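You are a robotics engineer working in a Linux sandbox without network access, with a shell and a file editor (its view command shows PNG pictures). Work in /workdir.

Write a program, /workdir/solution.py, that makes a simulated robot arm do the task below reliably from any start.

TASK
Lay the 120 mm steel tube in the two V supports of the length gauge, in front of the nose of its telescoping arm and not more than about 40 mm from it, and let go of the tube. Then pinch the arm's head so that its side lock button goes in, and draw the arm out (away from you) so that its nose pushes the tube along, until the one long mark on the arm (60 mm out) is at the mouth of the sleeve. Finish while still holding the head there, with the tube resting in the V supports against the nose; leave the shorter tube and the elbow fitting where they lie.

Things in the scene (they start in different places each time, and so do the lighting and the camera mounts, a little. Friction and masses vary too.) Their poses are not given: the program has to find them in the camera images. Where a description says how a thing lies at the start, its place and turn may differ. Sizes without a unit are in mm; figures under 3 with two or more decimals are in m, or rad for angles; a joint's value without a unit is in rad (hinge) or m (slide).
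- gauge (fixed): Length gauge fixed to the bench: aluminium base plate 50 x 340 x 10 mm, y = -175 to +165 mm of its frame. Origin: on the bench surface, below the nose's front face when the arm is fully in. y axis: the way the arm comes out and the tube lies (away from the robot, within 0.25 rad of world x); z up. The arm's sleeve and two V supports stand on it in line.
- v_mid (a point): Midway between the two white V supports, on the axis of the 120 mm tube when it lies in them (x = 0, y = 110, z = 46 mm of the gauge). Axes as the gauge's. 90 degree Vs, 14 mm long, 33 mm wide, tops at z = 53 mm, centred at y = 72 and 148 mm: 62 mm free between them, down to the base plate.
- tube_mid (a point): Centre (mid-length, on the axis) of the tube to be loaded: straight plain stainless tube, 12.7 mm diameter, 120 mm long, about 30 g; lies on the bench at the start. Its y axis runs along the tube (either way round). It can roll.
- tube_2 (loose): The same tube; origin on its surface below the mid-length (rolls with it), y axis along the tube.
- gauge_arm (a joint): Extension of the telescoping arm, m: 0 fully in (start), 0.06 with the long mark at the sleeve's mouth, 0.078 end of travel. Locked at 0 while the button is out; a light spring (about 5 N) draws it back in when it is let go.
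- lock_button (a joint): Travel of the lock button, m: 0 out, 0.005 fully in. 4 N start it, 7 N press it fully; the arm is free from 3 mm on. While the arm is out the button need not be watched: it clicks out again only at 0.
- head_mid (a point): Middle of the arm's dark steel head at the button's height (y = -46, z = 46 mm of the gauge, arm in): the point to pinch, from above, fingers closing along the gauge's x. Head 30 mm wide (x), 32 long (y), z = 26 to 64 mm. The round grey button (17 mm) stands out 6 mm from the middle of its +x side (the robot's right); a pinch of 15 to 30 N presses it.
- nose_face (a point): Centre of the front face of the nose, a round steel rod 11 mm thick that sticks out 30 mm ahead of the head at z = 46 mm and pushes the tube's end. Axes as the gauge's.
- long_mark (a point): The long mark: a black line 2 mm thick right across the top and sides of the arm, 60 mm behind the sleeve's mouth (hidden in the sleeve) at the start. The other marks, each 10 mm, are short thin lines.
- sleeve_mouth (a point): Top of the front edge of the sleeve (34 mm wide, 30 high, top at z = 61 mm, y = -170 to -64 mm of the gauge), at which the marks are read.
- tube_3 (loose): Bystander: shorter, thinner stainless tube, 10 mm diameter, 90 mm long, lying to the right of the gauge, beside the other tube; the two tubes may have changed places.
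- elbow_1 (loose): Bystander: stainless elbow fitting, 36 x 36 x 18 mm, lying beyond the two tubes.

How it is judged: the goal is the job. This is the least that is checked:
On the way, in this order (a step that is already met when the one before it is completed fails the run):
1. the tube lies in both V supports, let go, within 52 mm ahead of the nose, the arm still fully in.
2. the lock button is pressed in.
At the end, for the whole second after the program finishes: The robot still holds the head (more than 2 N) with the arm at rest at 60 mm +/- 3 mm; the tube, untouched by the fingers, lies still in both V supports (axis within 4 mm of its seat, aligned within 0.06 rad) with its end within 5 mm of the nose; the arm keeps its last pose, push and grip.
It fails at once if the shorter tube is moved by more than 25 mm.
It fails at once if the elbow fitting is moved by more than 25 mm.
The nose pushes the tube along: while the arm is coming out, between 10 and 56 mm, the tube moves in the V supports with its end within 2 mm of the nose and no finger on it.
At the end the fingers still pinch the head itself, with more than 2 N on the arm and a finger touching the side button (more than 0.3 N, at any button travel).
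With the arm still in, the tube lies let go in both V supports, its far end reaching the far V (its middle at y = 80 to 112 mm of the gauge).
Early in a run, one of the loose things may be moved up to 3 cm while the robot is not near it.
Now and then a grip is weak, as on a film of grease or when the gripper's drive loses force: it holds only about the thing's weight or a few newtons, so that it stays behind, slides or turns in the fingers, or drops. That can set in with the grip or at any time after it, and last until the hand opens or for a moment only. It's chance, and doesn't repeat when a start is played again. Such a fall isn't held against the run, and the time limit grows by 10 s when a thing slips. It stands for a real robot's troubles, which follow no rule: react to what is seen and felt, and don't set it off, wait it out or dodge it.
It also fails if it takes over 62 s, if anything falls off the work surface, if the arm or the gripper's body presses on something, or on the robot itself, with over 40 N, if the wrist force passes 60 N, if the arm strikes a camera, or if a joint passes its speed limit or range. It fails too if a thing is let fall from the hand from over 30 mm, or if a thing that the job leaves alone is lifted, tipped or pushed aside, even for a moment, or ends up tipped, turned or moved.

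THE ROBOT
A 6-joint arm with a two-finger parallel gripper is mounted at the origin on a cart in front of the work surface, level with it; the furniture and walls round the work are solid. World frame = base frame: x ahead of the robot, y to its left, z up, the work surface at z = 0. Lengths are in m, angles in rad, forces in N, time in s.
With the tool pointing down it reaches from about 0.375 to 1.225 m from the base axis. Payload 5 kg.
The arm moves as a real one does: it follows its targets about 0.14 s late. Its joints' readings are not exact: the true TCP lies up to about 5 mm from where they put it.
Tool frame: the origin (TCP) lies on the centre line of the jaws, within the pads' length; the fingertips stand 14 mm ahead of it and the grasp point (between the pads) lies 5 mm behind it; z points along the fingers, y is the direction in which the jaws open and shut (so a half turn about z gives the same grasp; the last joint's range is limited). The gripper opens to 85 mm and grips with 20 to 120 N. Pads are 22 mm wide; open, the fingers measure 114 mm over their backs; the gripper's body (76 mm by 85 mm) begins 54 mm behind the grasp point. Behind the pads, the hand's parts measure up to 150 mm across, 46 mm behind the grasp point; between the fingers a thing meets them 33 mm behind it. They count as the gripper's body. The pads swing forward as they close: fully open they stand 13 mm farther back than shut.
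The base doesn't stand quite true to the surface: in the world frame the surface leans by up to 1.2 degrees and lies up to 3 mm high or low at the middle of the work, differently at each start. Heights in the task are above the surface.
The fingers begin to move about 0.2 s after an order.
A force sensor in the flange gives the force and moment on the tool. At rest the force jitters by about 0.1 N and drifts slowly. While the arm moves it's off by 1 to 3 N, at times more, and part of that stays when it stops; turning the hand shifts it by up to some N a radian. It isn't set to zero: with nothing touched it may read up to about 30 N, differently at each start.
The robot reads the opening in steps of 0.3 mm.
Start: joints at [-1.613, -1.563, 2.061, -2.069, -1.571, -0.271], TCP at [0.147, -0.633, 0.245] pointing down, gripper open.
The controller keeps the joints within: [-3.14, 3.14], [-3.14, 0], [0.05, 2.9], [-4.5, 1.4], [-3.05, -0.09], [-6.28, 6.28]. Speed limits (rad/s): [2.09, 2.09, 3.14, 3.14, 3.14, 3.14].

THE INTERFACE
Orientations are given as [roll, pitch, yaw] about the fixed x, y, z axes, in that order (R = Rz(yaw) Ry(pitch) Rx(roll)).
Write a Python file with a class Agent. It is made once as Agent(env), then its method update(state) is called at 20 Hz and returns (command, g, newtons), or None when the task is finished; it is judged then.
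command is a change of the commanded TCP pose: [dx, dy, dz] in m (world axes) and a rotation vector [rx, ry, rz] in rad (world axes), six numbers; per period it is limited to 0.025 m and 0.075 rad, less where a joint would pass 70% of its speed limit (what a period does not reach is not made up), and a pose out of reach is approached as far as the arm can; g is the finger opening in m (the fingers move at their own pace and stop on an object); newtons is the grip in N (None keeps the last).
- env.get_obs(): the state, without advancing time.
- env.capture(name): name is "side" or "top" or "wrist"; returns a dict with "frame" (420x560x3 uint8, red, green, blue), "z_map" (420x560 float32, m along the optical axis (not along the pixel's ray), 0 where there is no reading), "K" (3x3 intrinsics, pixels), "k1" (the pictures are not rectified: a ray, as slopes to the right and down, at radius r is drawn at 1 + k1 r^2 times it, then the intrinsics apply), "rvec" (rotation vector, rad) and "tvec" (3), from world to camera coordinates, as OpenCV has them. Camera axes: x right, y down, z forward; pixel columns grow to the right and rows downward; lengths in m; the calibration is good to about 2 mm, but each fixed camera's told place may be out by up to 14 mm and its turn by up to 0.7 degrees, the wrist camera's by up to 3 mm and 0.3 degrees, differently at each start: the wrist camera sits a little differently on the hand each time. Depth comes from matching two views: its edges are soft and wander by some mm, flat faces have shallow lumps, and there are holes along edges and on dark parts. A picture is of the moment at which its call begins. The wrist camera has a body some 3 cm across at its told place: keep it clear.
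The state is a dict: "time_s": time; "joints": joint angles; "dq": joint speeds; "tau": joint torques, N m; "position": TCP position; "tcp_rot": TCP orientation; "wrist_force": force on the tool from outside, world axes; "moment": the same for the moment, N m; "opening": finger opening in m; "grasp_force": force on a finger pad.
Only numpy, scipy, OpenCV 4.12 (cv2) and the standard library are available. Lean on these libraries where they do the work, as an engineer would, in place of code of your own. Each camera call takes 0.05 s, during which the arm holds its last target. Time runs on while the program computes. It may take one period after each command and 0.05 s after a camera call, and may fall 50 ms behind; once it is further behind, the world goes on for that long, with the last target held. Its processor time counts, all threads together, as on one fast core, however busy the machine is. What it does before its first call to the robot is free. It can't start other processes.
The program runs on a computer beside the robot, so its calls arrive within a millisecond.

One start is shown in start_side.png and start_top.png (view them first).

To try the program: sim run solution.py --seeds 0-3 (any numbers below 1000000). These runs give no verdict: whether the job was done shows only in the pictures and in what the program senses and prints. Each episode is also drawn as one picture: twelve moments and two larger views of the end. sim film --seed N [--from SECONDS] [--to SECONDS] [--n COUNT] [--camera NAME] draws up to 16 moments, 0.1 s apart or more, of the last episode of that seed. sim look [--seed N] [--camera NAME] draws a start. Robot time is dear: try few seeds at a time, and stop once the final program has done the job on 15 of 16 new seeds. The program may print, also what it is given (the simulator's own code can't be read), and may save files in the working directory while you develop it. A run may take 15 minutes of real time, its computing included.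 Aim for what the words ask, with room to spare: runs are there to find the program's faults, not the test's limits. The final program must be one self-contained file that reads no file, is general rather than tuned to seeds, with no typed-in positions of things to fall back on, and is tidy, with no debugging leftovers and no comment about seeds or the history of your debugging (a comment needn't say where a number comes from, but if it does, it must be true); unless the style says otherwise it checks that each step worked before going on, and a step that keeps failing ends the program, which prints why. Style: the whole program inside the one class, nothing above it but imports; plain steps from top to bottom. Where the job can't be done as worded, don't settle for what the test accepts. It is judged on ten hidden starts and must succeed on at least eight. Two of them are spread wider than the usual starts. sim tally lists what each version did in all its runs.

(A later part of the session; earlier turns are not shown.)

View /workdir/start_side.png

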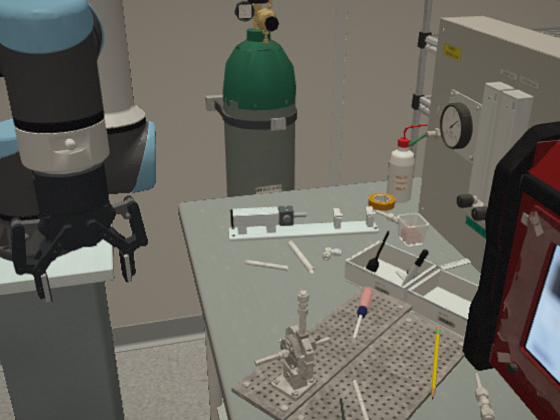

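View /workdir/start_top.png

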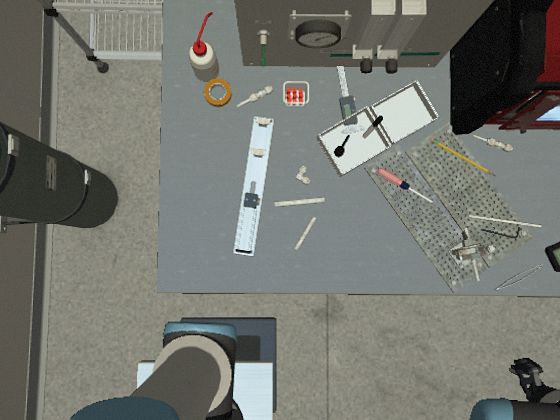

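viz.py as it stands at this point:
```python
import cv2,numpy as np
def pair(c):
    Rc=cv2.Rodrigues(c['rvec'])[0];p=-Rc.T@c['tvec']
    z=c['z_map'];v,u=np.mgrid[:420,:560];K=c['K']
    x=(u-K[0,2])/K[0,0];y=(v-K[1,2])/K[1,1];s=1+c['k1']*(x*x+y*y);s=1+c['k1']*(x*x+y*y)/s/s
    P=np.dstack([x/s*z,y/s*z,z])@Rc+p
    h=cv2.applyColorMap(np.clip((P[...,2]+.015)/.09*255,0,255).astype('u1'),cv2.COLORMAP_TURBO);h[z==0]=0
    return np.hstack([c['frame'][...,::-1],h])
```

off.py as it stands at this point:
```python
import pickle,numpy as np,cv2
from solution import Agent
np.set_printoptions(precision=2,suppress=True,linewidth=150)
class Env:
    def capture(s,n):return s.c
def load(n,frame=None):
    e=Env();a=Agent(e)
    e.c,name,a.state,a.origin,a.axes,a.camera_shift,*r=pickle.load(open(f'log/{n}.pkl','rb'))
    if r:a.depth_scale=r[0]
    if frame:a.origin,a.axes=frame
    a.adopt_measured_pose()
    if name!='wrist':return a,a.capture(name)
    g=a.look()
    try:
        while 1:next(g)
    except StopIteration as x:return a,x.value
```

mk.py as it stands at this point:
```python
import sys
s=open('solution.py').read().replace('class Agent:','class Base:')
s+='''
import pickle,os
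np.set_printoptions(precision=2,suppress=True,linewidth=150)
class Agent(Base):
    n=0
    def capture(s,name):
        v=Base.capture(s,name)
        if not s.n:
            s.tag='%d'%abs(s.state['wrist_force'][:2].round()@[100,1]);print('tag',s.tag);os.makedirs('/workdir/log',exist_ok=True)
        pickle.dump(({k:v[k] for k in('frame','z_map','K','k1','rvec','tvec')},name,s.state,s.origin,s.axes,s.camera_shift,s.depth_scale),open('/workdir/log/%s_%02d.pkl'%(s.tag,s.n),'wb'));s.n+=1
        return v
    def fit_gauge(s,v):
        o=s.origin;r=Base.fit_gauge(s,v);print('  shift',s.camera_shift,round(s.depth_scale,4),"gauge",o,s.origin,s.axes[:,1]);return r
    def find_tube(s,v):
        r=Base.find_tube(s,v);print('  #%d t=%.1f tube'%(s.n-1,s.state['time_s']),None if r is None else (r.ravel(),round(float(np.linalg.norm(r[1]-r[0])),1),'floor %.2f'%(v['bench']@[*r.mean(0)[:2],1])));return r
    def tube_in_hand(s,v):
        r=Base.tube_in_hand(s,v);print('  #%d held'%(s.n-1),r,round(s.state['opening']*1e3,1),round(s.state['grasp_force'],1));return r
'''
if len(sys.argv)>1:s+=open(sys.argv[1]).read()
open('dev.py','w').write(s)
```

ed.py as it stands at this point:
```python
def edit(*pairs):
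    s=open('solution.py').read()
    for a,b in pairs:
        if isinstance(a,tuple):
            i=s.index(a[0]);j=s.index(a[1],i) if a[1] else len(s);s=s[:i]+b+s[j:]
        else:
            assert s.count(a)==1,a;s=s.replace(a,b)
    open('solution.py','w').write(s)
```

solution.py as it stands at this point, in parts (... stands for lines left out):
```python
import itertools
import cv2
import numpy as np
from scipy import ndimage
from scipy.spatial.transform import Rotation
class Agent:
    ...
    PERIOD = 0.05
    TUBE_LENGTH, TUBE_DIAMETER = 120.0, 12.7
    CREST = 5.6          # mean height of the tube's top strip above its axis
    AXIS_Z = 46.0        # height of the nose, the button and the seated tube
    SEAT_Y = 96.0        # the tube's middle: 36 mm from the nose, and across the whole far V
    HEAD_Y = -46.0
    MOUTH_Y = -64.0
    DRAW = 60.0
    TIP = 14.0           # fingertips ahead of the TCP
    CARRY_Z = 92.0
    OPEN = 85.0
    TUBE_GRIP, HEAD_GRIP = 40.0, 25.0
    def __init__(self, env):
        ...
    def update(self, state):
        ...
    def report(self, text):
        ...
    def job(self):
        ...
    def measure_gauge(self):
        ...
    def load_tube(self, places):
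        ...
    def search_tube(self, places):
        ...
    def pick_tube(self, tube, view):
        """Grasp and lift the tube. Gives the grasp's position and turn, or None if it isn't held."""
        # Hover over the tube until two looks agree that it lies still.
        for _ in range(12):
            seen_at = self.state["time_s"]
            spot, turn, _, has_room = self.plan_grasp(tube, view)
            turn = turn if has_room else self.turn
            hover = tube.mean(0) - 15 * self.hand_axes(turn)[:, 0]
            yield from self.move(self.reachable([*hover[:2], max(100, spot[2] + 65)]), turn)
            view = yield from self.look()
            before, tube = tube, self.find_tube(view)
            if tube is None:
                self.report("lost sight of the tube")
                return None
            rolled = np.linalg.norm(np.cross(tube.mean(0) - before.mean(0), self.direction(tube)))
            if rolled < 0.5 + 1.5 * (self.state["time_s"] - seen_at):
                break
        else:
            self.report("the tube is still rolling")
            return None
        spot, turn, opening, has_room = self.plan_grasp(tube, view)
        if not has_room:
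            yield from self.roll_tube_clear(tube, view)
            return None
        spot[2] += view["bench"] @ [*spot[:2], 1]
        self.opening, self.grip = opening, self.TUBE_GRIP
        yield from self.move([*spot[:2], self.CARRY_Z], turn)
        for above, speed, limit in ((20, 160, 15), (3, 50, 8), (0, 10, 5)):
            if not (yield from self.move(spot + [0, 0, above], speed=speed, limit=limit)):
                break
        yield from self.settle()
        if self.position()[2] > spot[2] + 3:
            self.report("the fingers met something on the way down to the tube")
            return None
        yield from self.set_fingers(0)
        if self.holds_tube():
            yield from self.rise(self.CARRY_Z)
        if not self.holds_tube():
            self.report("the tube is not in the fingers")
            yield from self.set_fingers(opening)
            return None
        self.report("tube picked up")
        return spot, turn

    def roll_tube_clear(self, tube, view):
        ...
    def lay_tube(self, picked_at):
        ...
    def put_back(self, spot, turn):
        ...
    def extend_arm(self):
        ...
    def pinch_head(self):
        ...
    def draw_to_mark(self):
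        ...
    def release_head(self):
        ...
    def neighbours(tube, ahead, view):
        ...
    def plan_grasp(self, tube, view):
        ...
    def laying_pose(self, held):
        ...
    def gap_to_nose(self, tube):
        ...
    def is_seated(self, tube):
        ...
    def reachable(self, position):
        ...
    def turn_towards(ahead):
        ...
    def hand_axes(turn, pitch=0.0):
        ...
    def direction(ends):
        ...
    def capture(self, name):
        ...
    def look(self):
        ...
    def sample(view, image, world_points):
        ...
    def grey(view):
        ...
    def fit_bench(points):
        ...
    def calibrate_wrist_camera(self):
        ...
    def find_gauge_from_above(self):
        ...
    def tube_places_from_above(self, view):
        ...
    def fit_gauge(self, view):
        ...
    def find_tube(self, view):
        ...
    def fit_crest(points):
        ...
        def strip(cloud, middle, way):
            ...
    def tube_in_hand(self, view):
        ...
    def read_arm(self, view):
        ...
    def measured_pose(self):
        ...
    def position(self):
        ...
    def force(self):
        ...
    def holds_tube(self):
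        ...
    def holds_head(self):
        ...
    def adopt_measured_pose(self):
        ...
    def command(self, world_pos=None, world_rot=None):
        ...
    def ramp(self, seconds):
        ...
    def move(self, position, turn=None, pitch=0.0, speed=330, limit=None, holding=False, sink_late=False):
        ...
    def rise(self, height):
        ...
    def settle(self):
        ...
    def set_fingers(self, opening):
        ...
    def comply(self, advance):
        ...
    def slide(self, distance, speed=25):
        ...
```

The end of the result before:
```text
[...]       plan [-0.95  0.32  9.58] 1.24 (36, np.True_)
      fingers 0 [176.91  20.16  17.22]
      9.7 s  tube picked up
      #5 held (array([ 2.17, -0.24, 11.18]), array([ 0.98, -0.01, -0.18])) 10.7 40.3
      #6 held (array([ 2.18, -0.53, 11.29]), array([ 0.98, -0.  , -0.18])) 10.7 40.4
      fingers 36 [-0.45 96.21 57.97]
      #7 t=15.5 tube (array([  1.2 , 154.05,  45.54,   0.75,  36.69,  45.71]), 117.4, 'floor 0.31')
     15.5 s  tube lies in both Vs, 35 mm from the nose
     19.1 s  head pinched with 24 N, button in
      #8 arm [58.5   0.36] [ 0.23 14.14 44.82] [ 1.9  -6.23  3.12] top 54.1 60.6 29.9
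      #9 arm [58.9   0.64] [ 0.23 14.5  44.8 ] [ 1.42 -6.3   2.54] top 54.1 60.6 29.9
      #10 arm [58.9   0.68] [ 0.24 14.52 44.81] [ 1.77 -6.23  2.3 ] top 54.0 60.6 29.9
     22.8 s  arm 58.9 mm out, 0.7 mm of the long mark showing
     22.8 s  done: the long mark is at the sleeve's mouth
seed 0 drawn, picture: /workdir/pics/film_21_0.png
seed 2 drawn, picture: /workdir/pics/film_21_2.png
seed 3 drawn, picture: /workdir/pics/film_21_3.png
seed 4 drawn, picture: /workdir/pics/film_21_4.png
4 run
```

```bash
cd /workdir; python3 -c "
from viz import *;from off import *
L=lambda n:pickle.load(open(f'log/{n}.pkl','rb'))[0]
z=lambda n:cv2.resize(L(n)['frame'][130:340,200:480,::-1],None,fx=2,fy=2)
cv2.imwrite('m.png',np.vstack([pair(L('816_04')),pair(L('816_05')),np.hstack([z('816_05'),z('816_14')])]))"
cat > x4.txt <<'E'
    def update(s,st):
        r=Base.update(s,st)
        if 9.3<st['time_s']<11.2:print(round(st['time_s'],2),s.position(),s.force(),round(st['opening']*1e3,1),round(st['grasp_force'],1))
        return None if st['time_s']>11.6 else r
E
python3 mk.py x4.txt; sim run dev.py --seeds 0
```

View /workdir/m.png

```text
seed 0: ran (12.93 s, 0.23 s of it while the program computed)
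  peaks (forces smoothed over 0.04 s; joint_speed as a share of its limit): {'wrist_N': 3.6, 'joint_speed': 0.49}
  printed:
    tag 816
      shift [ 0.  -1.8  0.6] 1.0022 gauge [548.  40.   0.] [532.34  42.88   4.12] [ 0.97 -0.24 -0.  ]
      3.5 s  gauge measured
      #3 t=5.7 tube (array([564.56, -66.92,   6.23, 454.08, -24.65,   6.23]), 118.3, 'floor -2.51')
      #4 t=7.5 tube (array([564.38, -65.71,   6.12, 454.1 , -23.25,   6.29]), 118.2, 'floor -2.55')
    9.33 [508.31 -44.12  15.75] [-15.62   9.92 -26.75] 35.9 0.0
    9.38 [508.32 -44.11  15.46] [-15.7   10.01 -26.86] 35.9 0.0
    9.43 [508.31 -44.11  15.11] [-15.48   9.79 -26.66] 35.9 0.0
    9.48 [508.32 -44.11  14.72] [-15.37   9.95 -26.83] 35.9 0.0
    9.53 [508.31 -44.12  14.32] [-15.42  10.23 -27.23] 35.9 0.0
    9.58 [508.31 -44.12  13.96] [-15.38   9.84 -26.86] 35.9 0.0
    9.63 [508.3  -44.12  13.67] [-15.43  10.06 -26.89] 35.9 0.0
    9.68 [508.3  -44.13  13.45] [-15.15   9.96 -26.85] 35.9 0.0
    9.73 [508.3  -44.13  13.31] [-15.24   9.8  -26.98] 35.9 0.0
    9.78 [508.29 -44.13  13.23] [-15.11   9.8  -26.92] 35.9 0.0
    9.83 [508.31 -44.12  13.2 ] [-15.05   9.86 -26.69] 35.9 0.0
    9.88 [508.31 -44.13  13.17] [-15.04   9.95 -26.94] 35.9 0.0
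    9.93 [508.31 -44.11  13.18] [-15.15   9.72 -26.86] 35.9 0.0
    9.98 [508.3  -44.12  13.17] [-15.19   9.91 -26.88] 30.2 0.0
    10.03 [508.31 -44.12  13.16] [-15.15   9.97 -26.94] 22.7 0.0
    10.08 [508.31 -44.13  13.16] [-15.28   9.91 -26.84] 15.1 0.0
    10.13 [508.42 -44.03  13.28] [-15.48  10.53 -24.65] 11.0 40.9
    10.18 [508.43 -44.02  13.29] [-15.59  10.23 -24.76] 11.0 40.9
    10.23 [508.43 -44.02  13.28] [-15.54  10.17 -24.58] 11.0 40.9
    10.28 [508.43 -44.02  13.29] [-15.74  10.37 -24.85] 11.0 40.9
    10.33 [508.4  -44.05  13.32] [-15.35  10.29 -27.21] 11.0 40.7
    10.38 [508.28 -44.15  13.55] [-15.41   9.8  -27.79] 11.0 40.6
    10.43 [508.22 -44.19  14.46] [-15.61  10.16 -28.23] 11.0 40.6
    10.48 [508.17 -44.24  16.47] [-15.65  10.26 -28.48] 11.0 40.6
    10.53 [508.13 -44.28  19.93] [-15.25  10.27 -28.47] 11.0 40.6
    10.58 [508.13 -44.28  24.97] [-15.29   9.77 -28.19] 11.0 40.6
    10.63 [508.18 -44.24  31.43] [-14.32  11.25 -28.5 ] 11.0 40.6
    10.68 [508.26 -44.18  38.93] [-15.43  10.71 -26.73] 11.0 40.6
    10.73 [508.33 -44.11  47.06] [-14.82  10.58 -28.04] 11.0 40.6
    10.78 [508.4  -44.05  55.48] [-14.18   8.85 -27.68] 11.0 40.6
    10.83 [508.45 -44.01  63.79] [-14.83   9.53 -28.15] 11.0 40.6
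    10.88 [508.5  -43.96  71.58] [-15.21  10.02 -26.63] 11.0 40.6
    10.93 [508.54 -43.92  78.3 ] [-14.69  10.34 -27.61] 11.0 40.6
    10.98 [508.56 -43.89  83.61] [-15.2   10.23 -27.  ] 11.0 40.6
     11.0 s  tube picked up
    11.03 [508.55 -43.9   87.32] [-15.01  10.13 -26.78] 11.0 40.6
    11.08 [508.52 -43.93  89.61] [-15.04   9.83 -27.95] 11.0 40.6
    11.13 [508.46 -43.97  90.86] [-14.98   9.72 -27.55] 11.0 40.6
    11.18 [508.4  -44.03  91.46] [-15.5    9.56 -28.2 ] 11.0 40.6
      #5 held (array([ 0.3 , -0.36,  9.12]), array([ 1.  , -0.01,  0.01])) 11.0 40.6
seed 0 drawn, picture: /workdir/pics/film_22_0.png
1 run
```

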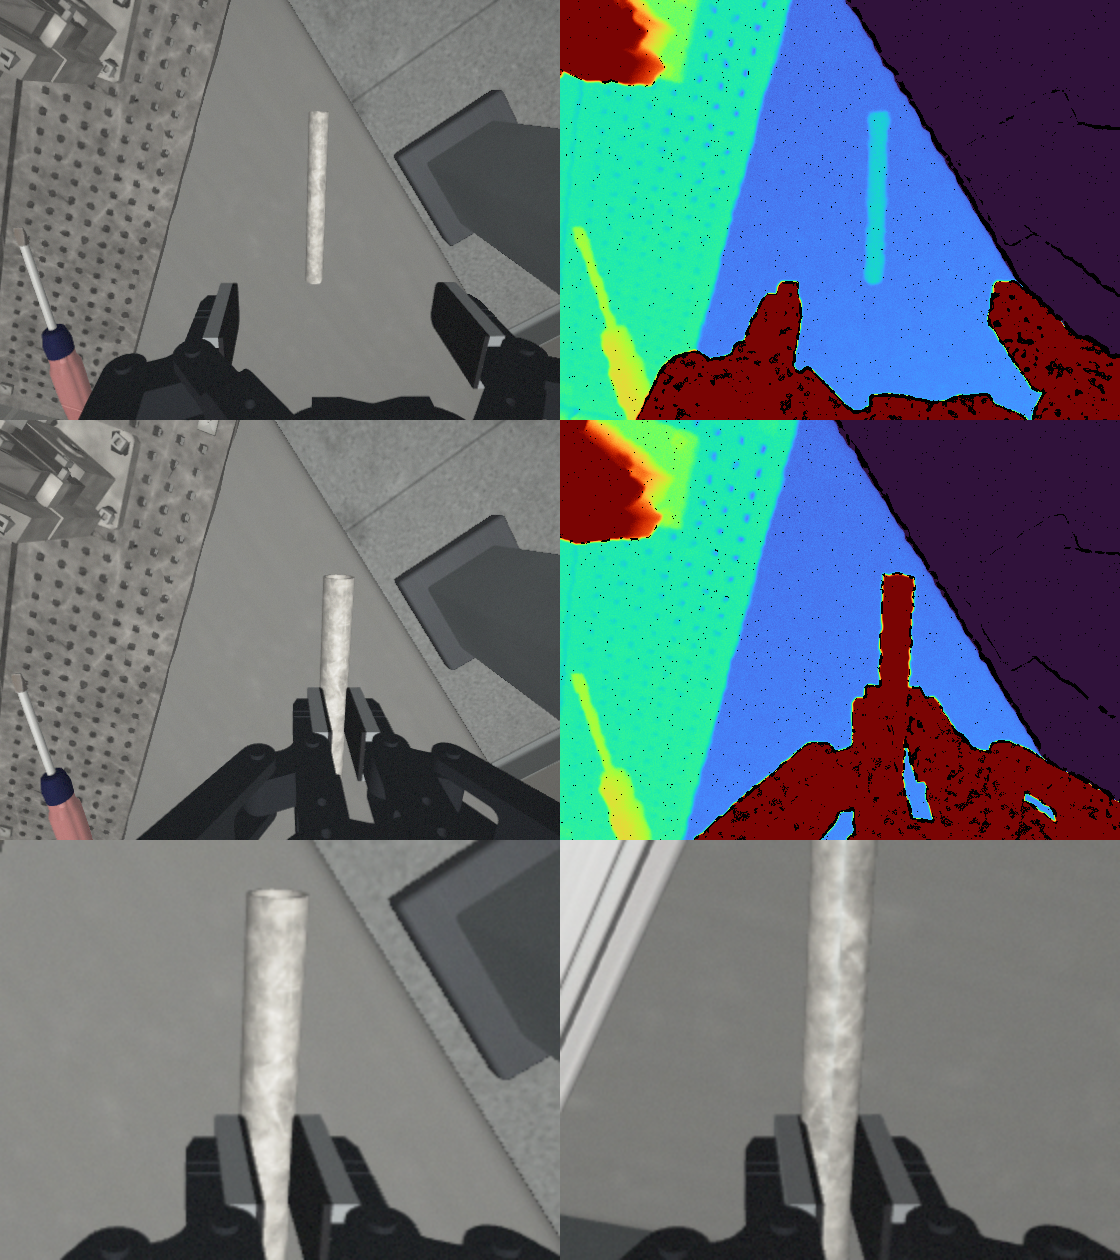

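```bash
cd /workdir; cat > e5.py <<'E'
from ed import edit
edit(('''        yield from self.set_fingers(0)
''','''        for self.opening in np.linspace(18, 9, 8):   # meet the tube gently
            yield self.command()
        yield from self.set_fingers(0)
'''.replace("for self.opening in np.linspace(18, 9, 8):   # meet the tube gently\n","for narrower in np.linspace(18, 9, 8):   # meet the tube gently\n            self.opening = narrower\n")))
E
grep -q "meet the tube gently" solution.py || python3 e5.py; sed -n 55,345p solution.py; sim run solution.py --seeds 100-103
```

```text
    # ------------------------------------------------------------------ the job

    def job(self):
        self.adopt_measured_pose()
        self.calibrate_wrist_camera()
        overview = self.find_gauge_from_above()
        yield from self.measure_gauge()
        yield from self.load_tube(self.tube_places_from_above(overview))
        yield from self.extend_arm()
        self.report("done: the long mark is at the sleeve's mouth")

    def measure_gauge(self):
        """Cross the bench at the starting height, then fix the gauge's frame from close up."""
        yield from self.move([0, 35, 190], turn=0, sink_late=True)
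        for y in (35, 0, 70):
            yield from self.move([0, y, 190])
            if self.fit_gauge((yield from self.look())):
                self.report("gauge measured")
                return
        raise RuntimeError("the wrist camera can't make out the gauge")

    def load_tube(self, places):
        """Pick the tube up and lay it in the Vs, starting over if it doesn't end up there."""
        for _ in range(7):
            tube, view = yield from self.search_tube(places)
            if self.is_seated(tube):
                self.report(f"tube lies in both Vs, {self.gap_to_nose(tube):.0f} mm from the nose")
                return
            places = [tube.mean(0)]
            picked_at = yield from self.pick_tube(tube, view)
            if picked_at is not None:
                yield from self.lay_tube(picked_at)
                places.insert(0, self.position())
        raise RuntimeError("the tube could not be laid in the V supports")

    def search_tube(self, places):
        """Look where the tube is expected, then where the top camera suggests, then all round."""
        yield from self.rise(110)
        self.opening = self.OPEN
        for attempt in range(3):
            if attempt == 1:
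                places = self.tube_places_from_above(self.capture("top"))
            if attempt == 2:
                places = [(40, 60), (30, -100), (220, -100), (200, 40)]
            for x, y, *_ in places:
                yield from self.move(self.reachable([x, min(y + 35, 105), 200 if attempt else 150]), turn=0)
                view = yield from self.look()
                tube = self.find_tube(view)
                if tube is not None:
                    return tube, view
        raise RuntimeError("the 120 mm tube is nowhere to be seen")

    def pick_tube(self, tube, view):
        """Grasp and lift the tube. Gives the grasp's position and turn, or None if it isn't held."""
        # Hover over the tube until two looks agree that it lies still.
        for _ in range(12):
            seen_at = self.state["time_s"]
            spot, turn, _, has_room = self.plan_grasp(tube, view)
            turn = turn if has_room else self.turn
            hover = tube.mean(0) - 15 * self.hand_axes(turn)[:, 0]
            yield from self.move(self.reachable([*hover[:2], max(100, spot[2] + 65)]), turn)
            view = yield from self.look()
            before, tube = tube, self.find_tube(view)
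            if tube is None:
                self.report("lost sight of the tube")
                return None
            rolled = np.linalg.norm(np.cross(tube.mean(0) - before.mean(0), self.direction(tube)))
            if rolled < 0.5 + 1.5 * (self.state["time_s"] - seen_at):
                break
        else:
            self.report("the tube is still rolling")
            return None
        spot, turn, opening, has_room = self.plan_grasp(tube, view)
        if not has_room:
            yield from self.roll_tube_clear(tube, view)
            return None
        spot[2] += view["bench"] @ [*spot[:2], 1]
        self.opening, self.grip = opening, self.TUBE_GRIP
        yield from self.move([*spot[:2], self.CARRY_Z], turn)
        for above, speed, limit in ((20, 160, 15), (3, 50, 8), (0, 10, 5)):
            if not (yield from self.move(spot + [0, 0, above], speed=speed, limit=limit)):
                break
        yield from self.settle()
        if self.position()[2] > spot[2] + 3:
            self.report("the fingers met something on the way down to the tube")
            return None
        for narrower in np.linspace(18, 9, 8):   # meet the tube gently
            self.opening = narrower
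            yield self.command()
        yield from self.set_fingers(0)
        if self.holds_tube():
            yield from self.rise(self.CARRY_Z)
        if not self.holds_tube():
            self.report("the tube is not in the fingers")
            yield from self.set_fingers(opening)
            return None
        self.report("tube picked up")
        return spot, turn

    def roll_tube_clear(self, tube, view):
        """Roll the tube away from a close neighbour under the tips of the shut fingers."""
        self.report("no room for the fingers: rolling the tube clear")
        ahead = self.direction(tube)
        along, across, height = self.neighbours(tube, ahead, view)
        side = -1 if np.sign(across[(abs(across) < 32) & (abs(along) < 60)]).sum() > 0 else 1
        away = side * np.cross(ahead, [0, 0, 1])
        # Press where the fingertips can reach farthest back towards the neighbour.
        tall = (height > tube[:, 2].mean() + 5.3) & (side * across < 0)
        room, _, shift = max((abs(across[tall & (abs(along - shift) < 17)]).min(initial=21), -abs(shift), shift)
                             for shift in (0, -20, 20, -40, 40))
        spot = tube.mean(0) + shift * ahead + (13 - room) * away
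        spot[2] += self.TUBE_DIAMETER / 2 + self.TIP + view["bench"] @ [*spot[:2], 1]
        turn = min(self.turn_towards(away), self.turn_towards(-away), key=abs)
        self.opening = 0
        yield from self.move([*spot[:2], self.position()[2]], turn)
        yield from self.move(spot + [0, 0, 9], speed=130, limit=10)
        yield from self.settle()
        self.rest_force = self.force()
        if (yield from self.move(spot + [0, 0, 1.5], speed=12, limit=3)):
            if not (yield from self.move(spot - [0, 0, 1.5], speed=3, limit=1.5)):
                roll = 2 * (room - 5)   # the tube goes half as far as the hand
                for share in np.diff(self.ramp(roll / 25), prepend=0):
                    load = self.force() - self.rest_force
                    if np.linalg.norm(load) > 25:
                        break
                    lift = np.clip(0.004 * (load[2] - 5), -0.03, 0.1)
                    yield self.command(self.target_pos + self.axes @ (share * roll * away + [0, 0, lift]))
                yield from self.settle()

    def lay_tube(self, picked_at):
        """Lower the held tube until it touches the Vs, and let go."""
        held = self.tube_in_hand((yield from self.look()))
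        # Carry it over the Vs, and go on only once it is seen to have stayed put in the fingers.
        for _ in range(3):
            pose = self.laying_pose(held)
            if pose is None:
                break
            spot, turn, pitch = pose
            yield from self.move(spot + [0, 0, 37], turn, pitch, speed=280, holding=True)
            held = self.tube_in_hand((yield from self.look()))
            pose = self.laying_pose(held)
            if pose is None or np.linalg.norm(pose[0] - spot) < 3:
                break
        if pose is None:
            yield from self.put_back(*picked_at)
            return
        spot, turn, pitch = pose
        if (yield from self.move(spot + [0, 0, 2.5], turn, pitch, speed=80, limit=8)):
            yield from self.settle()
            yield from self.move(spot - [0, 0, 1], turn, pitch, speed=4, limit=1.5)
        yield from self.set_fingers(36)

    def put_back(self, spot, turn):
        """Give up on this grip: set the tube down where it was picked, if it is still held."""
        if not self.holds_tube():
            self.report("the tube has dropped")
            return
        self.report("the tube sits badly in the fingers: putting it down for a new grip")
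        yield from self.rise(140)
        yield from self.move([*spot[:2], 140], turn, holding=True)
        yield from self.move(spot + [0, 0, 60], speed=150, limit=12, holding=True)
        yield from self.move(spot + [0, 0, 1], speed=35, limit=15, holding=True)
        yield from self.set_fingers(22)

    def extend_arm(self):
        """Pinch the head and draw it to the mark, starting over if it sticks or slips."""
        for _ in range(4):
            if (yield from self.pinch_head()) and (yield from self.draw_to_mark()):
                return
            yield from self.release_head()
        raise RuntimeError("the gauge's arm could not be drawn out and held at the long mark")

    def pinch_head(self):
        """Close the fingers on the head from above. True if the opening shows the button is in."""
        self.opening, self.grip = 56, self.HEAD_GRIP
        yield from self.move([0, self.HEAD_Y, self.CARRY_Z], turn=0)
        spot = [-0.3, self.HEAD_Y, self.AXIS_Z - 2]
        if not (yield from self.move(spot, speed=90, limit=10)):
            self.report("the fingers met something on the way down to the head")
            return False
        yield from self.settle()
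        self.rest_force = self.force()
        for opening in [*np.linspace(39, 26, 16), *np.zeros(14)]:   # slowly, so the hand can centre itself
            self.opening = opening
            yield self.comply(0)
        if not self.holds_head():
            self.report("the pinch did not press the button in")
            return False
        self.report(f"head pinched with {self.state['grasp_force']:.0f} N, button in")
        return True

    def draw_to_mark(self):
        """Draw the arm out, then edge on until the long mark shows at the mouth and stays there."""
        step, previous = self.DRAW + 0.5, 0.0   # the pads give a little
        for _ in range(10):
            if not (yield from self.slide(step)):
                self.report("the arm stuck, or the grip on its head gave way")
                return False
            extension, mark_showing = self.read_arm((yield from self.look()))
            if abs(self.position()[1] - self.HEAD_Y - extension) > 6:
                self.report("the head has slid in the fingers")
                return False
            at_mark = abs(extension - self.DRAW) < 2.5 and mark_showing > 0.4
            if at_mark and abs(extension - previous) < 0.25 and self.holds_head():
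                self.report(f"arm {extension:.1f} mm out, {mark_showing:.1f} mm of the long mark showing")
                return True
            if extension > self.DRAW + 2.5:
                break
            step, previous = 0 if at_mark else max(0.4, self.DRAW - 1.5 - extension), extension
        self.report("the arm won't stay at the long mark")
        return False

    def release_head(self):
        """Ease the arm back in if it is still held, and let go."""
        extension, _ = self.read_arm((yield from self.look()))
        extension = min(extension, self.position()[1] - self.HEAD_Y)
        if extension > 2:
            yield from self.slide(2 - extension, speed=45)
        yield from self.set_fingers(56)
        yield from self.rise(self.CARRY_Z)

    # ------------------------------------------------------------------ planning

    @staticmethod
    def neighbours(tube, ahead, view):
        """Things round the tube: distances ahead of its middle, to its right, and above the bench."""
        points = view["points"][::2, ::2].reshape(-1, 3)
        points = points[points[:, 2] > 4]
        level = ahead[:2] / np.linalg.norm(ahead[:2])
        along, across = np.array([level, [level[1], -level[0]]]) @ (points - tube.mean(0))[:, :2].T
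        others = (abs(across) < 80) & (abs(along) < 110) & ((abs(across) > 10) | (abs(along) > 66))
        return along[others], across[others], points[others, 2]

    def plan_grasp(self, tube, view):
        """TCP position, turn and opening that best clear the tube's neighbours, and whether they do."""
        options = []
        for ahead in (self.direction(tube), -self.direction(tube)):
            turn = self.turn_towards(ahead)
            along, across, height = self.neighbours(tube, ahead, view)
            # These shifts from the middle leave the fingers clear of both Vs when laying the tube.
            for shift, opening in itertools.product((1, 14, 26, 48), (36, 26, 19)):
                spot = tube.mean(0) + shift * ahead
                spot[2] = max(spot[2] + 9, self.TIP + 1.7)
                beside, outside = abs(along - shift), abs(across) - opening / 2
                above_tip = height - (spot[2] - self.TIP)
                hits = np.sum((beside < 14) & (outside < 10) & (above_tip > -0.5)      # pads
                              | (beside < 14) & (outside < 16) & (above_tip > 3)       # fingers
                              | (beside < 23) & (outside < 50) & (above_tip > 43))     # knuckles
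                cost = 2 * hits + abs(shift) / 8 + (36 - opening) / 4 + abs(turn - self.turn)
                options.append((cost, spot, turn, opening, hits < 8))
        return min(options, key=lambda option: option[0])[1:]

    def laying_pose(self, held):
        """TCP position, turn and pitch that seat the held tube; None if this grip won't do."""
        if held is None:
            return None
        middle, way = held
        turn, pitch = np.arcsin(way[1]), -np.arcsin(way[2])
        if abs(pitch) > 0.35:
            return None
        # The fingers go between the Vs or, holding the tube by its end, between the nose and the near V.
        for half_turn, lowest, highest in ((0, 95, 125), (np.pi, 30, 49)):
            spot = [0, self.SEAT_Y, self.AXIS_Z] - self.hand_axes(turn + half_turn, pitch) @ middle
            nudge = np.clip(spot[1], lowest, highest) - spot[1]
            if -7 < nudge < 4:
                return spot + [0, nudge, 0], turn + half_turn, pitch
        return None

    def gap_to_nose(self, tube):
        return tube[:, 1].mean() - self.TUBE_LENGTH / 2

    def is_seated(self, tube):
        off_seat = np.hypot(tube[:, 0], tube[:, 2] - self.AXIS_Z).max()
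        return off_seat < 3.5 and 26 < self.gap_to_nose(tube) < 41

    def reachable(self, position):
        """The position, pushed outwards if it is too near the robot's base."""
        world = self.origin + self.axes @ position
        world[:2] *= max(1, 390 / np.hypot(*world[:2]))
        return (world - self.origin) @ self.axes

    @staticmethod
    def turn_towards(ahead):
        """The turn that puts the wrist camera behind the hand, within the last joint's range."""
        return (np.arctan2(-ahead[0], ahead[1]) + 2.6) % (2 * np.pi) - 2.6

    @staticmethod
    def hand_axes(turn, pitch=0.0):
        down = np.array([[0, -1, 0], [-1, 0, 0], [0, 0, -1]])
        return Rotation.from_euler("xz", [pitch, turn]).as_matrix() @ down

seed 100: ran (24.72 s, 0.17 s of it while the program computed)
  peaks (forces smoothed over 0.04 s; joint_speed as a share of its limit): {'wrist_N': 16.3, 'joint_speed': 0.49}
  printed:
      3.4 s  gauge measured
     10.4 s  tube picked up
     16.1 s  tube lies in both Vs, 35 mm from the nose
     19.6 s  head pinched with 25 N, button in
     23.4 s  arm 59.4 mm out, 0.5 mm of the long mark showing
     23.4 s  done: the long mark is at the sleeve's mouth
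seed 101: ran (24.98 s, 0.18 s of it while the program computed)
  peaks (forces smoothed over 0.04 s; joint_speed as a share of its limit): {'wrist_N': 13.66, 'joint_speed': 0.44}
  printed:
      3.5 s  gauge measured
     10.7 s  tube picked up
     16.7 s  tube lies in both Vs, 35 mm from the nose
     20.2 s  head pinched with 24 N, button in
     23.6 s  arm 59.6 mm out, 0.4 mm of the long mark showing
     23.6 s  done: the long mark is at the sleeve's mouth
seed 102: ran (24.02 s, 0.17 s of it while the program computed)
  peaks (forces smoothed over 0.04 s; joint_speed as a share of its limit): {'wrist_N': 19.28, 'joint_speed': 0.49}
  printed:
      3.1 s  gauge measured
      9.8 s  tube picked up
     15.7 s  tube lies in both Vs, 35 mm from the nose
     19.3 s  head pinched with 24 N, button in
     22.7 s  arm 59.6 mm out, 0.6 mm of the long mark showing
     22.7 s  done: the long mark is at the sleeve's mouth
seed 103: ran (33.27 s, 0.17 s of it while the program computed)
  peaks (forces smoothed over 0.04 s; joint_speed as a share of its limit): {'wrist_N': 19.54, 'joint_speed': 0.44}
  printed:
      3.2 s  gauge measured
     10.6 s  the tube is not in the fingers
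     19.1 s  tube picked up
     25.0 s  tube lies in both Vs, 36 mm from the nose
     28.5 s  head pinched with 24 N, button in
     31.9 s  arm 60.1 mm out, 0.5 mm of the long mark showing
     31.9 s  done: the long mark is at the sleeve's mouth
seed 100 drawn, picture: /workdir/pics/film_26_100.png
seed 101 drawn, picture: /workdir/pics/film_26_101.png
seed 102 drawn, picture: /workdir/pics/film_26_102.png
seed 103 drawn, picture: /workdir/pics/film_26_103.png
4 run
```

```bash
cd /workdir; sim film --seed 103 --from 8.6 --to 11.6 --n 12 --camera wrist; cp $(ls -t pics/part_*_103.png | head -1) m2.png
cat > ends.py <<'E'
import sys,glob,os,cv2,numpy as np
r=[]
for s in sys.argv[1:]:
    i=cv2.imread(max(glob.glob(f'pics/film_*_{s}.png'),key=os.path.getmtime));os.system(f'sim look --seed {s} --camera top >/dev/null')
    r.append(np.hstack([i[675:],cv2.resize(cv2.imread(f'pics/look_{s}.png'),(600,450))]))
cv2.imwrite('m.png',np.vstack(r))
E
python3 ends.py 100 101 102 103
```

View /workdir/m2.png

View /workdir/m.png

```text
picture: /workdir/pics/part_2_103.png
[ WARN:0@1.886] global loadsave.cpp:275 findDecoder imread_('pics/look_100.png'): can't open/read file: check file path/integrity
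Traceback (most recent call last):
  File "/workdir/ends.py", line 5, in <module>
    r.append(np.hstack([i[675:],cv2.resize(cv2.imread(f'pics/look_{s}.png'),(600,450))]))
                                ~~~~~~~~~~^^^^^^^^^^^^^^^^^^^^^^^^^^^^^^^^^^^^^^^^^^^^
cv2.error: OpenCV(4.12.0) /io/opencv/modules/imgproc/src/resize.cpp:4208: error: (-215:Assertion failed) !ssize.empty() in function 'resize'
```

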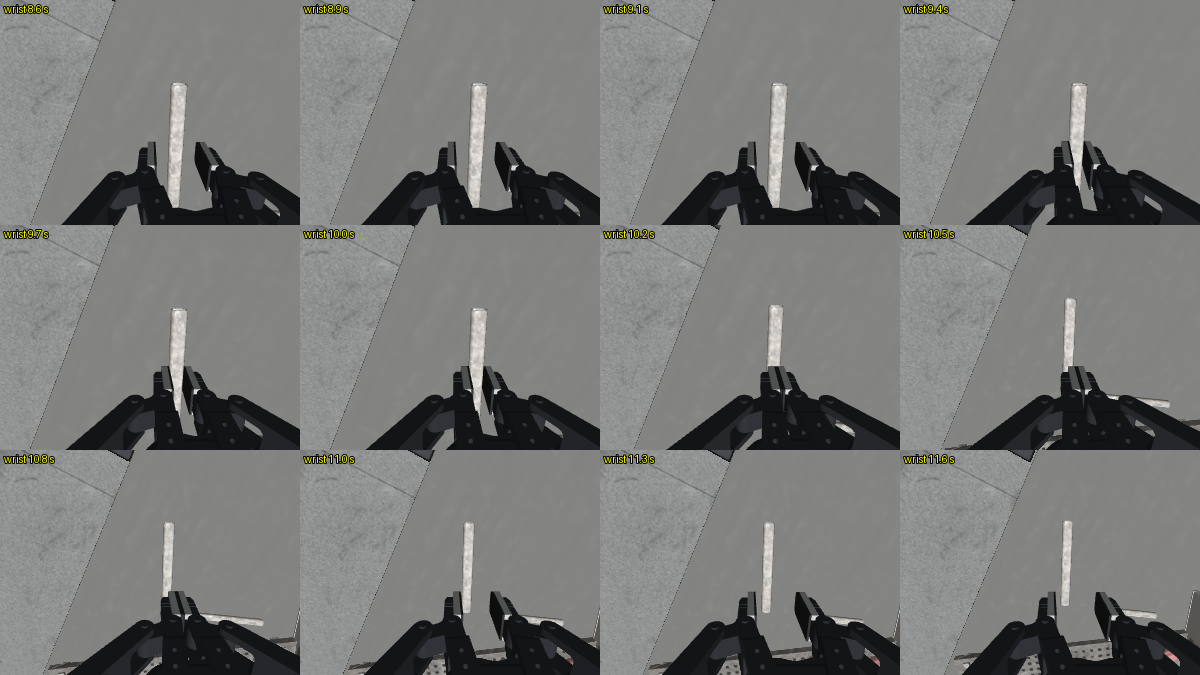

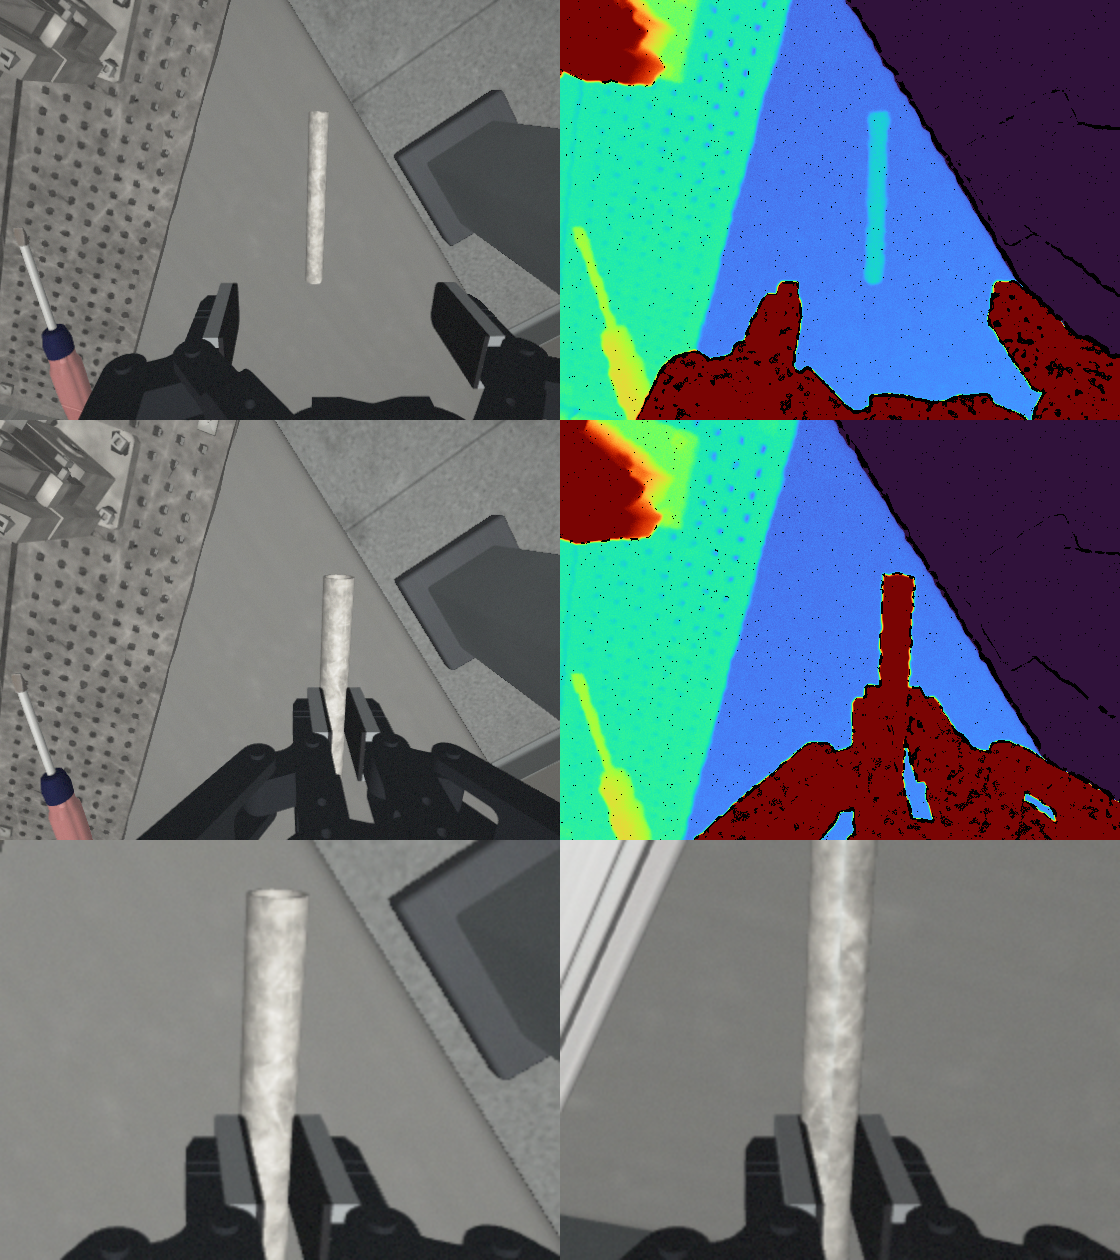

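```bash
cd /workdir; cat > ends.py <<'E'
import sys,glob,os,cv2,numpy as np
r=[]
for s in sys.argv[1:]:
    i=cv2.imread(max(glob.glob(f'pics/film_*_{s}.png'),key=os.path.getmtime))
    p=os.popen(f'sim look --seed {s} --camera top').read().split()[-1]
    r.append(np.hstack([cv2.resize(i[450+80:450+180,900+85:900+225],(500,450),interpolation=cv2.INTER_CUBIC),i[675:,240:520],i[675:,730:1130],cv2.resize(cv2.imread(p),(600,450))[:,130:530]]))
cv2.imwrite('m.png',np.vstack(r))
E
python3 ends.py 100 101 102 103
```

View /workdir/m.png

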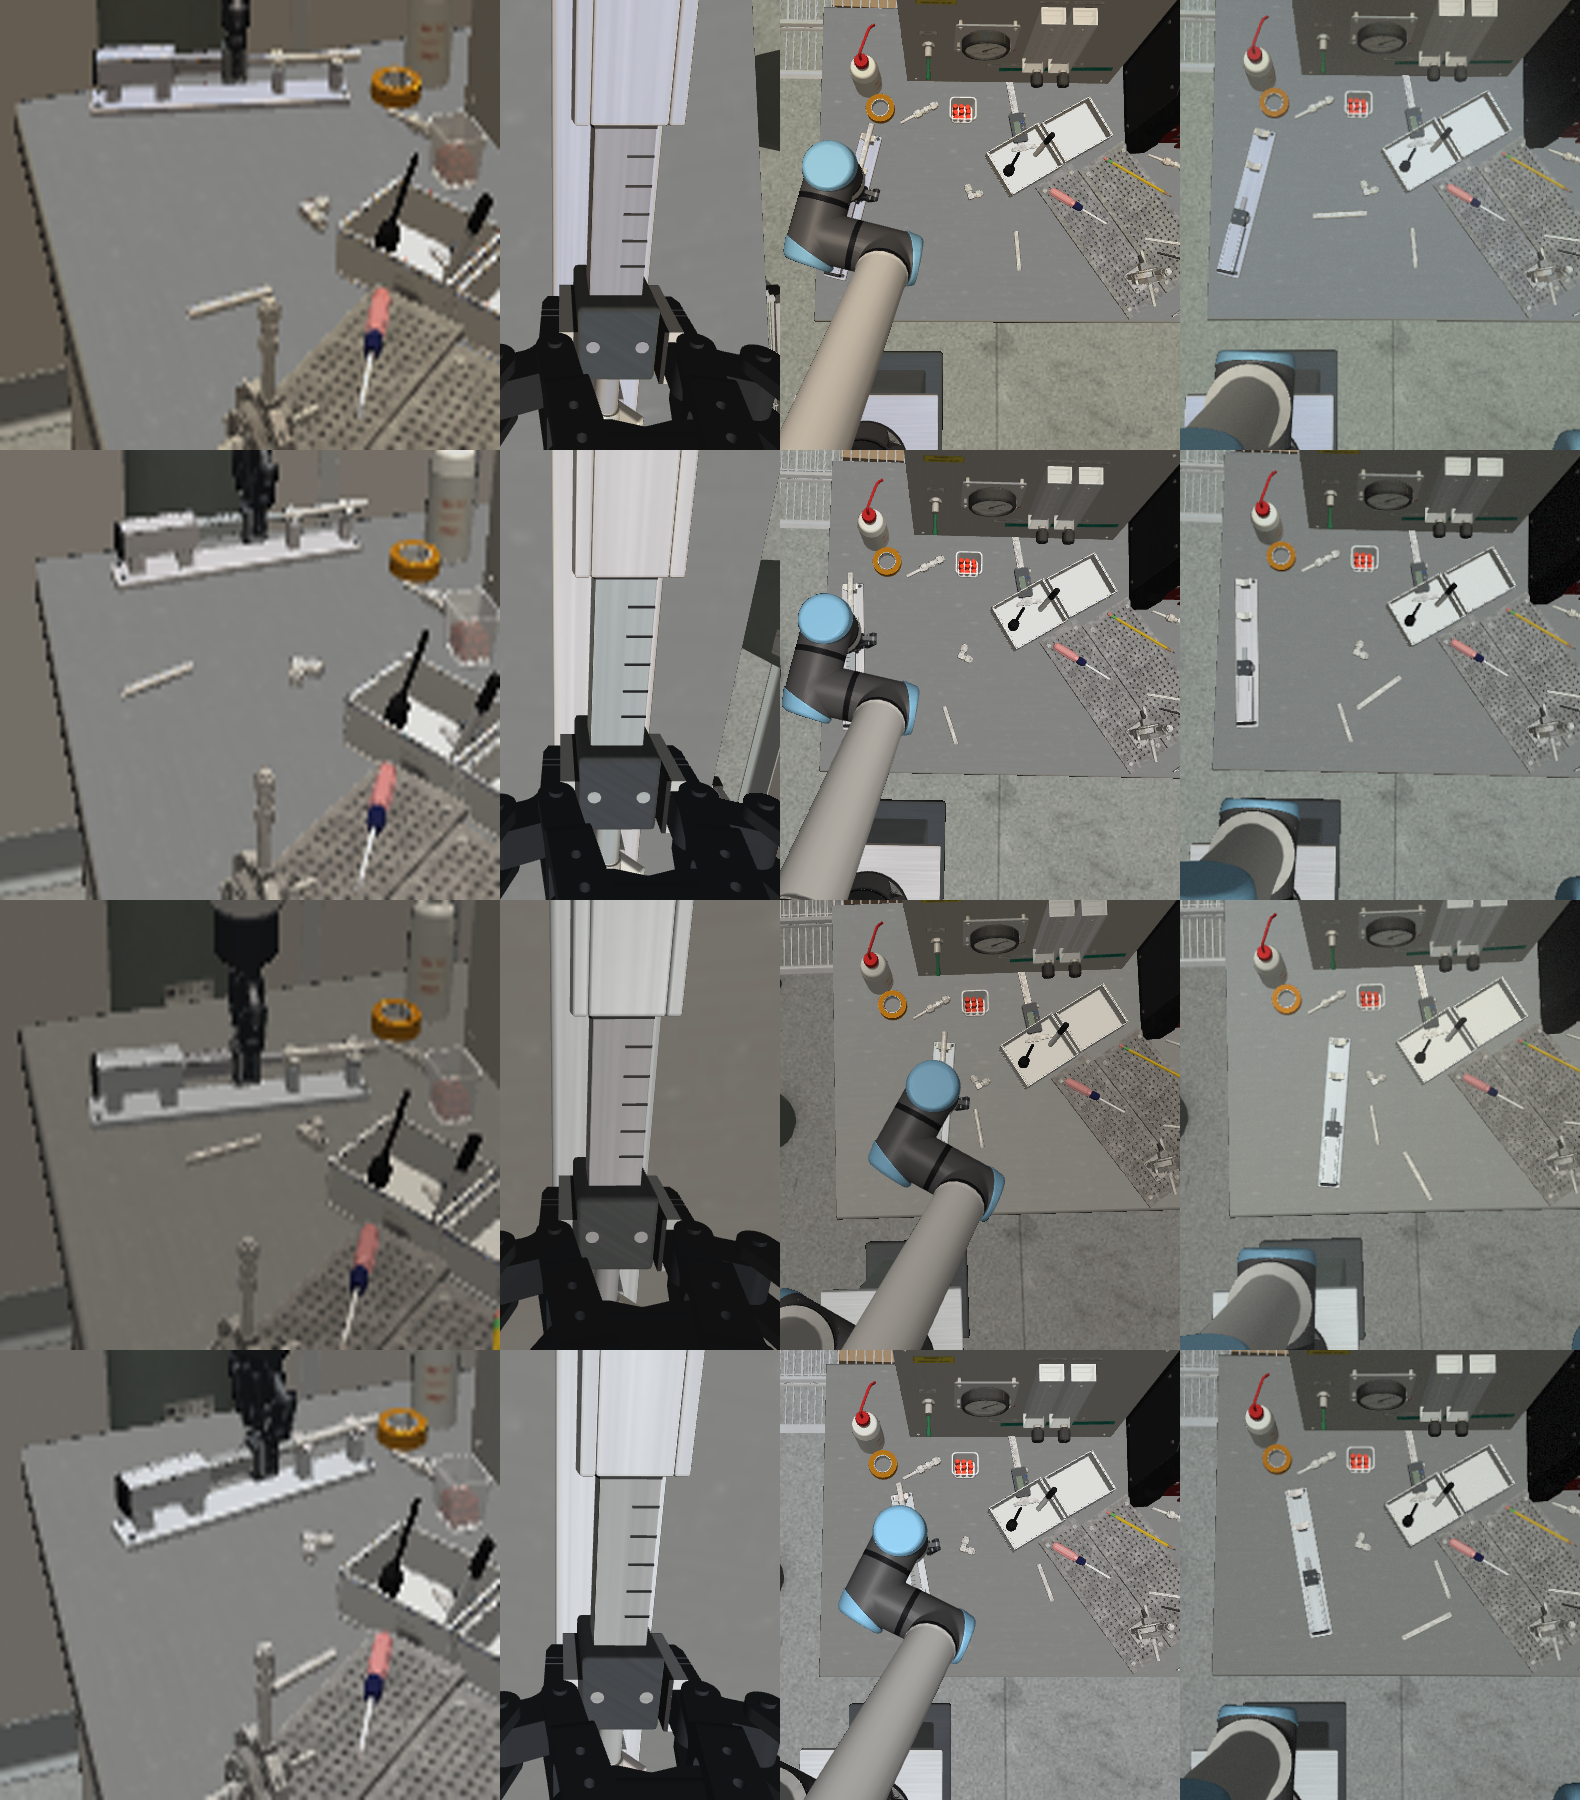

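```bash
cd /workdir; cat > e6.py <<'E'
from ed import edit
edit(('''        if extension > 2:
            yield from self.slide(2 - extension, speed=45)
''','''        if extension > 12:   # keep well short of the end stop; the spring does the rest
            yield from self.slide(12 - extension, speed=45)
'''),
("Cross the bench at the starting height, then","Cross high over the bench, then"),
('''            if attempt == 2:
''','''            if attempt == 2:   # overlapping views that sweep the bench round the measured gauge
'''))
E
grep -q "the spring does the rest" solution.py || python3 e6.py; sim run solution.py --seeds 200-203;  sim run solution.py --seeds 204-207
```

```text
seed 200: ran (24.35 s, 0.1 s of it while the program computed)
  peaks (forces smoothed over 0.04 s; joint_speed as a share of its limit): {'wrist_N': 22.01, 'joint_speed': 0.5}
  printed:
      3.0 s  gauge measured
     10.1 s  tube picked up
     16.1 s  tube lies in both Vs, 35 mm from the nose
     19.6 s  head pinched with 25 N, button in
     23.0 s  arm 59.9 mm out, 0.5 mm of the long mark showing
     23.0 s  done: the long mark is at the sleeve's mouth
seed 201: ran (24.38 s, 0.18 s of it while the program computed)
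  peaks (forces smoothed over 0.04 s; joint_speed as a share of its limit): {'wrist_N': 14.6, 'joint_speed': 0.46}
  printed:
      3.4 s  gauge measured
     10.0 s  tube picked up
     16.1 s  tube lies in both Vs, 35 mm from the nose
     19.6 s  head pinched with 24 N, button in
     23.0 s  arm 60.7 mm out, 0.5 mm of the long mark showing
     23.0 s  done: the long mark is at the sleeve's mouth
seed 202: ran (24.56 s, 0.16 s of it while the program computed)
  peaks (forces smoothed over 0.04 s; joint_speed as a share of its limit): {'wrist_N': 23.52, 'joint_speed': 0.54}
  printed:
      3.0 s  gauge measured
     10.3 s  tube picked up
     16.3 s  tube lies in both Vs, 35 mm from the nose
     19.8 s  head pinched with 24 N, button in
     23.2 s  arm 59.0 mm out, 0.7 mm of the long mark showing
     23.2 s  done: the long mark is at the sleeve's mouth
seed 203: ran (24.93 s, 0.18 s of it while the program computed)
  peaks (forces smoothed over 0.04 s; joint_speed as a share of its limit): {'wrist_N': 17.28, 'joint_speed': 0.5}
  printed:
      3.5 s  gauge measured
     11.0 s  tube picked up
     16.6 s  tube lies in both Vs, 35 mm from the nose
     20.2 s  head pinched with 25 N, button in
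     23.6 s  arm 59.6 mm out, 0.5 mm of the long mark showing
     23.6 s  done: the long mark is at the sleeve's mouth
seed 200 drawn, picture: /workdir/pics/film_30_200.png
seed 201 drawn, picture: /workdir/pics/film_30_201.png
seed 202 drawn, picture: /workdir/pics/film_30_202.png
seed 203 drawn, picture: /workdir/pics/film_30_203.png
4 run
seed 204: ran (24.52 s, 0.12 s of it while the program computed)
  peaks (forces smoothed over 0.04 s; joint_speed as a share of its limit): {'wrist_N': 19.41, 'joint_speed': 0.52}
  printed:
      3.2 s  gauge measured
     10.2 s  tube picked up
     16.2 s  tube lies in both Vs, 35 mm from the nose
     19.8 s  head pinched with 24 N, button in
     23.2 s  arm 59.0 mm out, 0.7 mm of the long mark showing
     23.2 s  done: the long mark is at the sleeve's mouth
seed 205: ran (24.97 s, 0.17 s of it while the program computed)
  peaks (forces smoothed over 0.04 s; joint_speed as a share of its limit): {'wrist_N': 14.85, 'joint_speed': 0.47}
  printed:
      3.3 s  gauge measured
     10.7 s  tube picked up
     16.7 s  tube lies in both Vs, 35 mm from the nose
     20.2 s  head pinched with 25 N, button in
     23.6 s  arm 59.7 mm out, 0.8 mm of the long mark showing
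     23.6 s  done: the long mark is at the sleeve's mouth
seed 206: ran (25.67 s, 0.17 s of it while the program computed)
  peaks (forces smoothed over 0.04 s; joint_speed as a share of its limit): {'wrist_N': 15.99, 'joint_speed': 0.46}
  printed:
      3.4 s  gauge measured
     10.7 s  tube picked up
     17.0 s  tube lies in both Vs, 34 mm from the nose
     20.6 s  head pinched with 24 N, button in
     24.3 s  arm 59.8 mm out, 0.7 mm of the long mark showing
     24.3 s  done: the long mark is at the sleeve's mouth
seed 207: ran (24.67 s, 0.17 s of it while the program computed)
  peaks (forces smoothed over 0.04 s; joint_speed as a share of its limit): {'wrist_N': 14.13, 'joint_speed': 0.46}
  printed:
      3.2 s  gauge measured
     10.0 s  tube picked up
     16.4 s  tube lies in both Vs, 35 mm from the nose
     19.9 s  head pinched with 24 N, button in
     23.3 s  arm 59.1 mm out, 0.8 mm of the long mark showing
     23.3 s  done: the long mark is at the sleeve's mouth
seed 204 drawn, picture: /workdir/pics/film_34_204.png
seed 205 drawn, picture: /workdir/pics/film_34_205.png
seed 206 drawn, picture: /workdir/pics/film_34_206.png
seed 207 drawn, picture: /workdir/pics/film_34_207.png
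4 run
```

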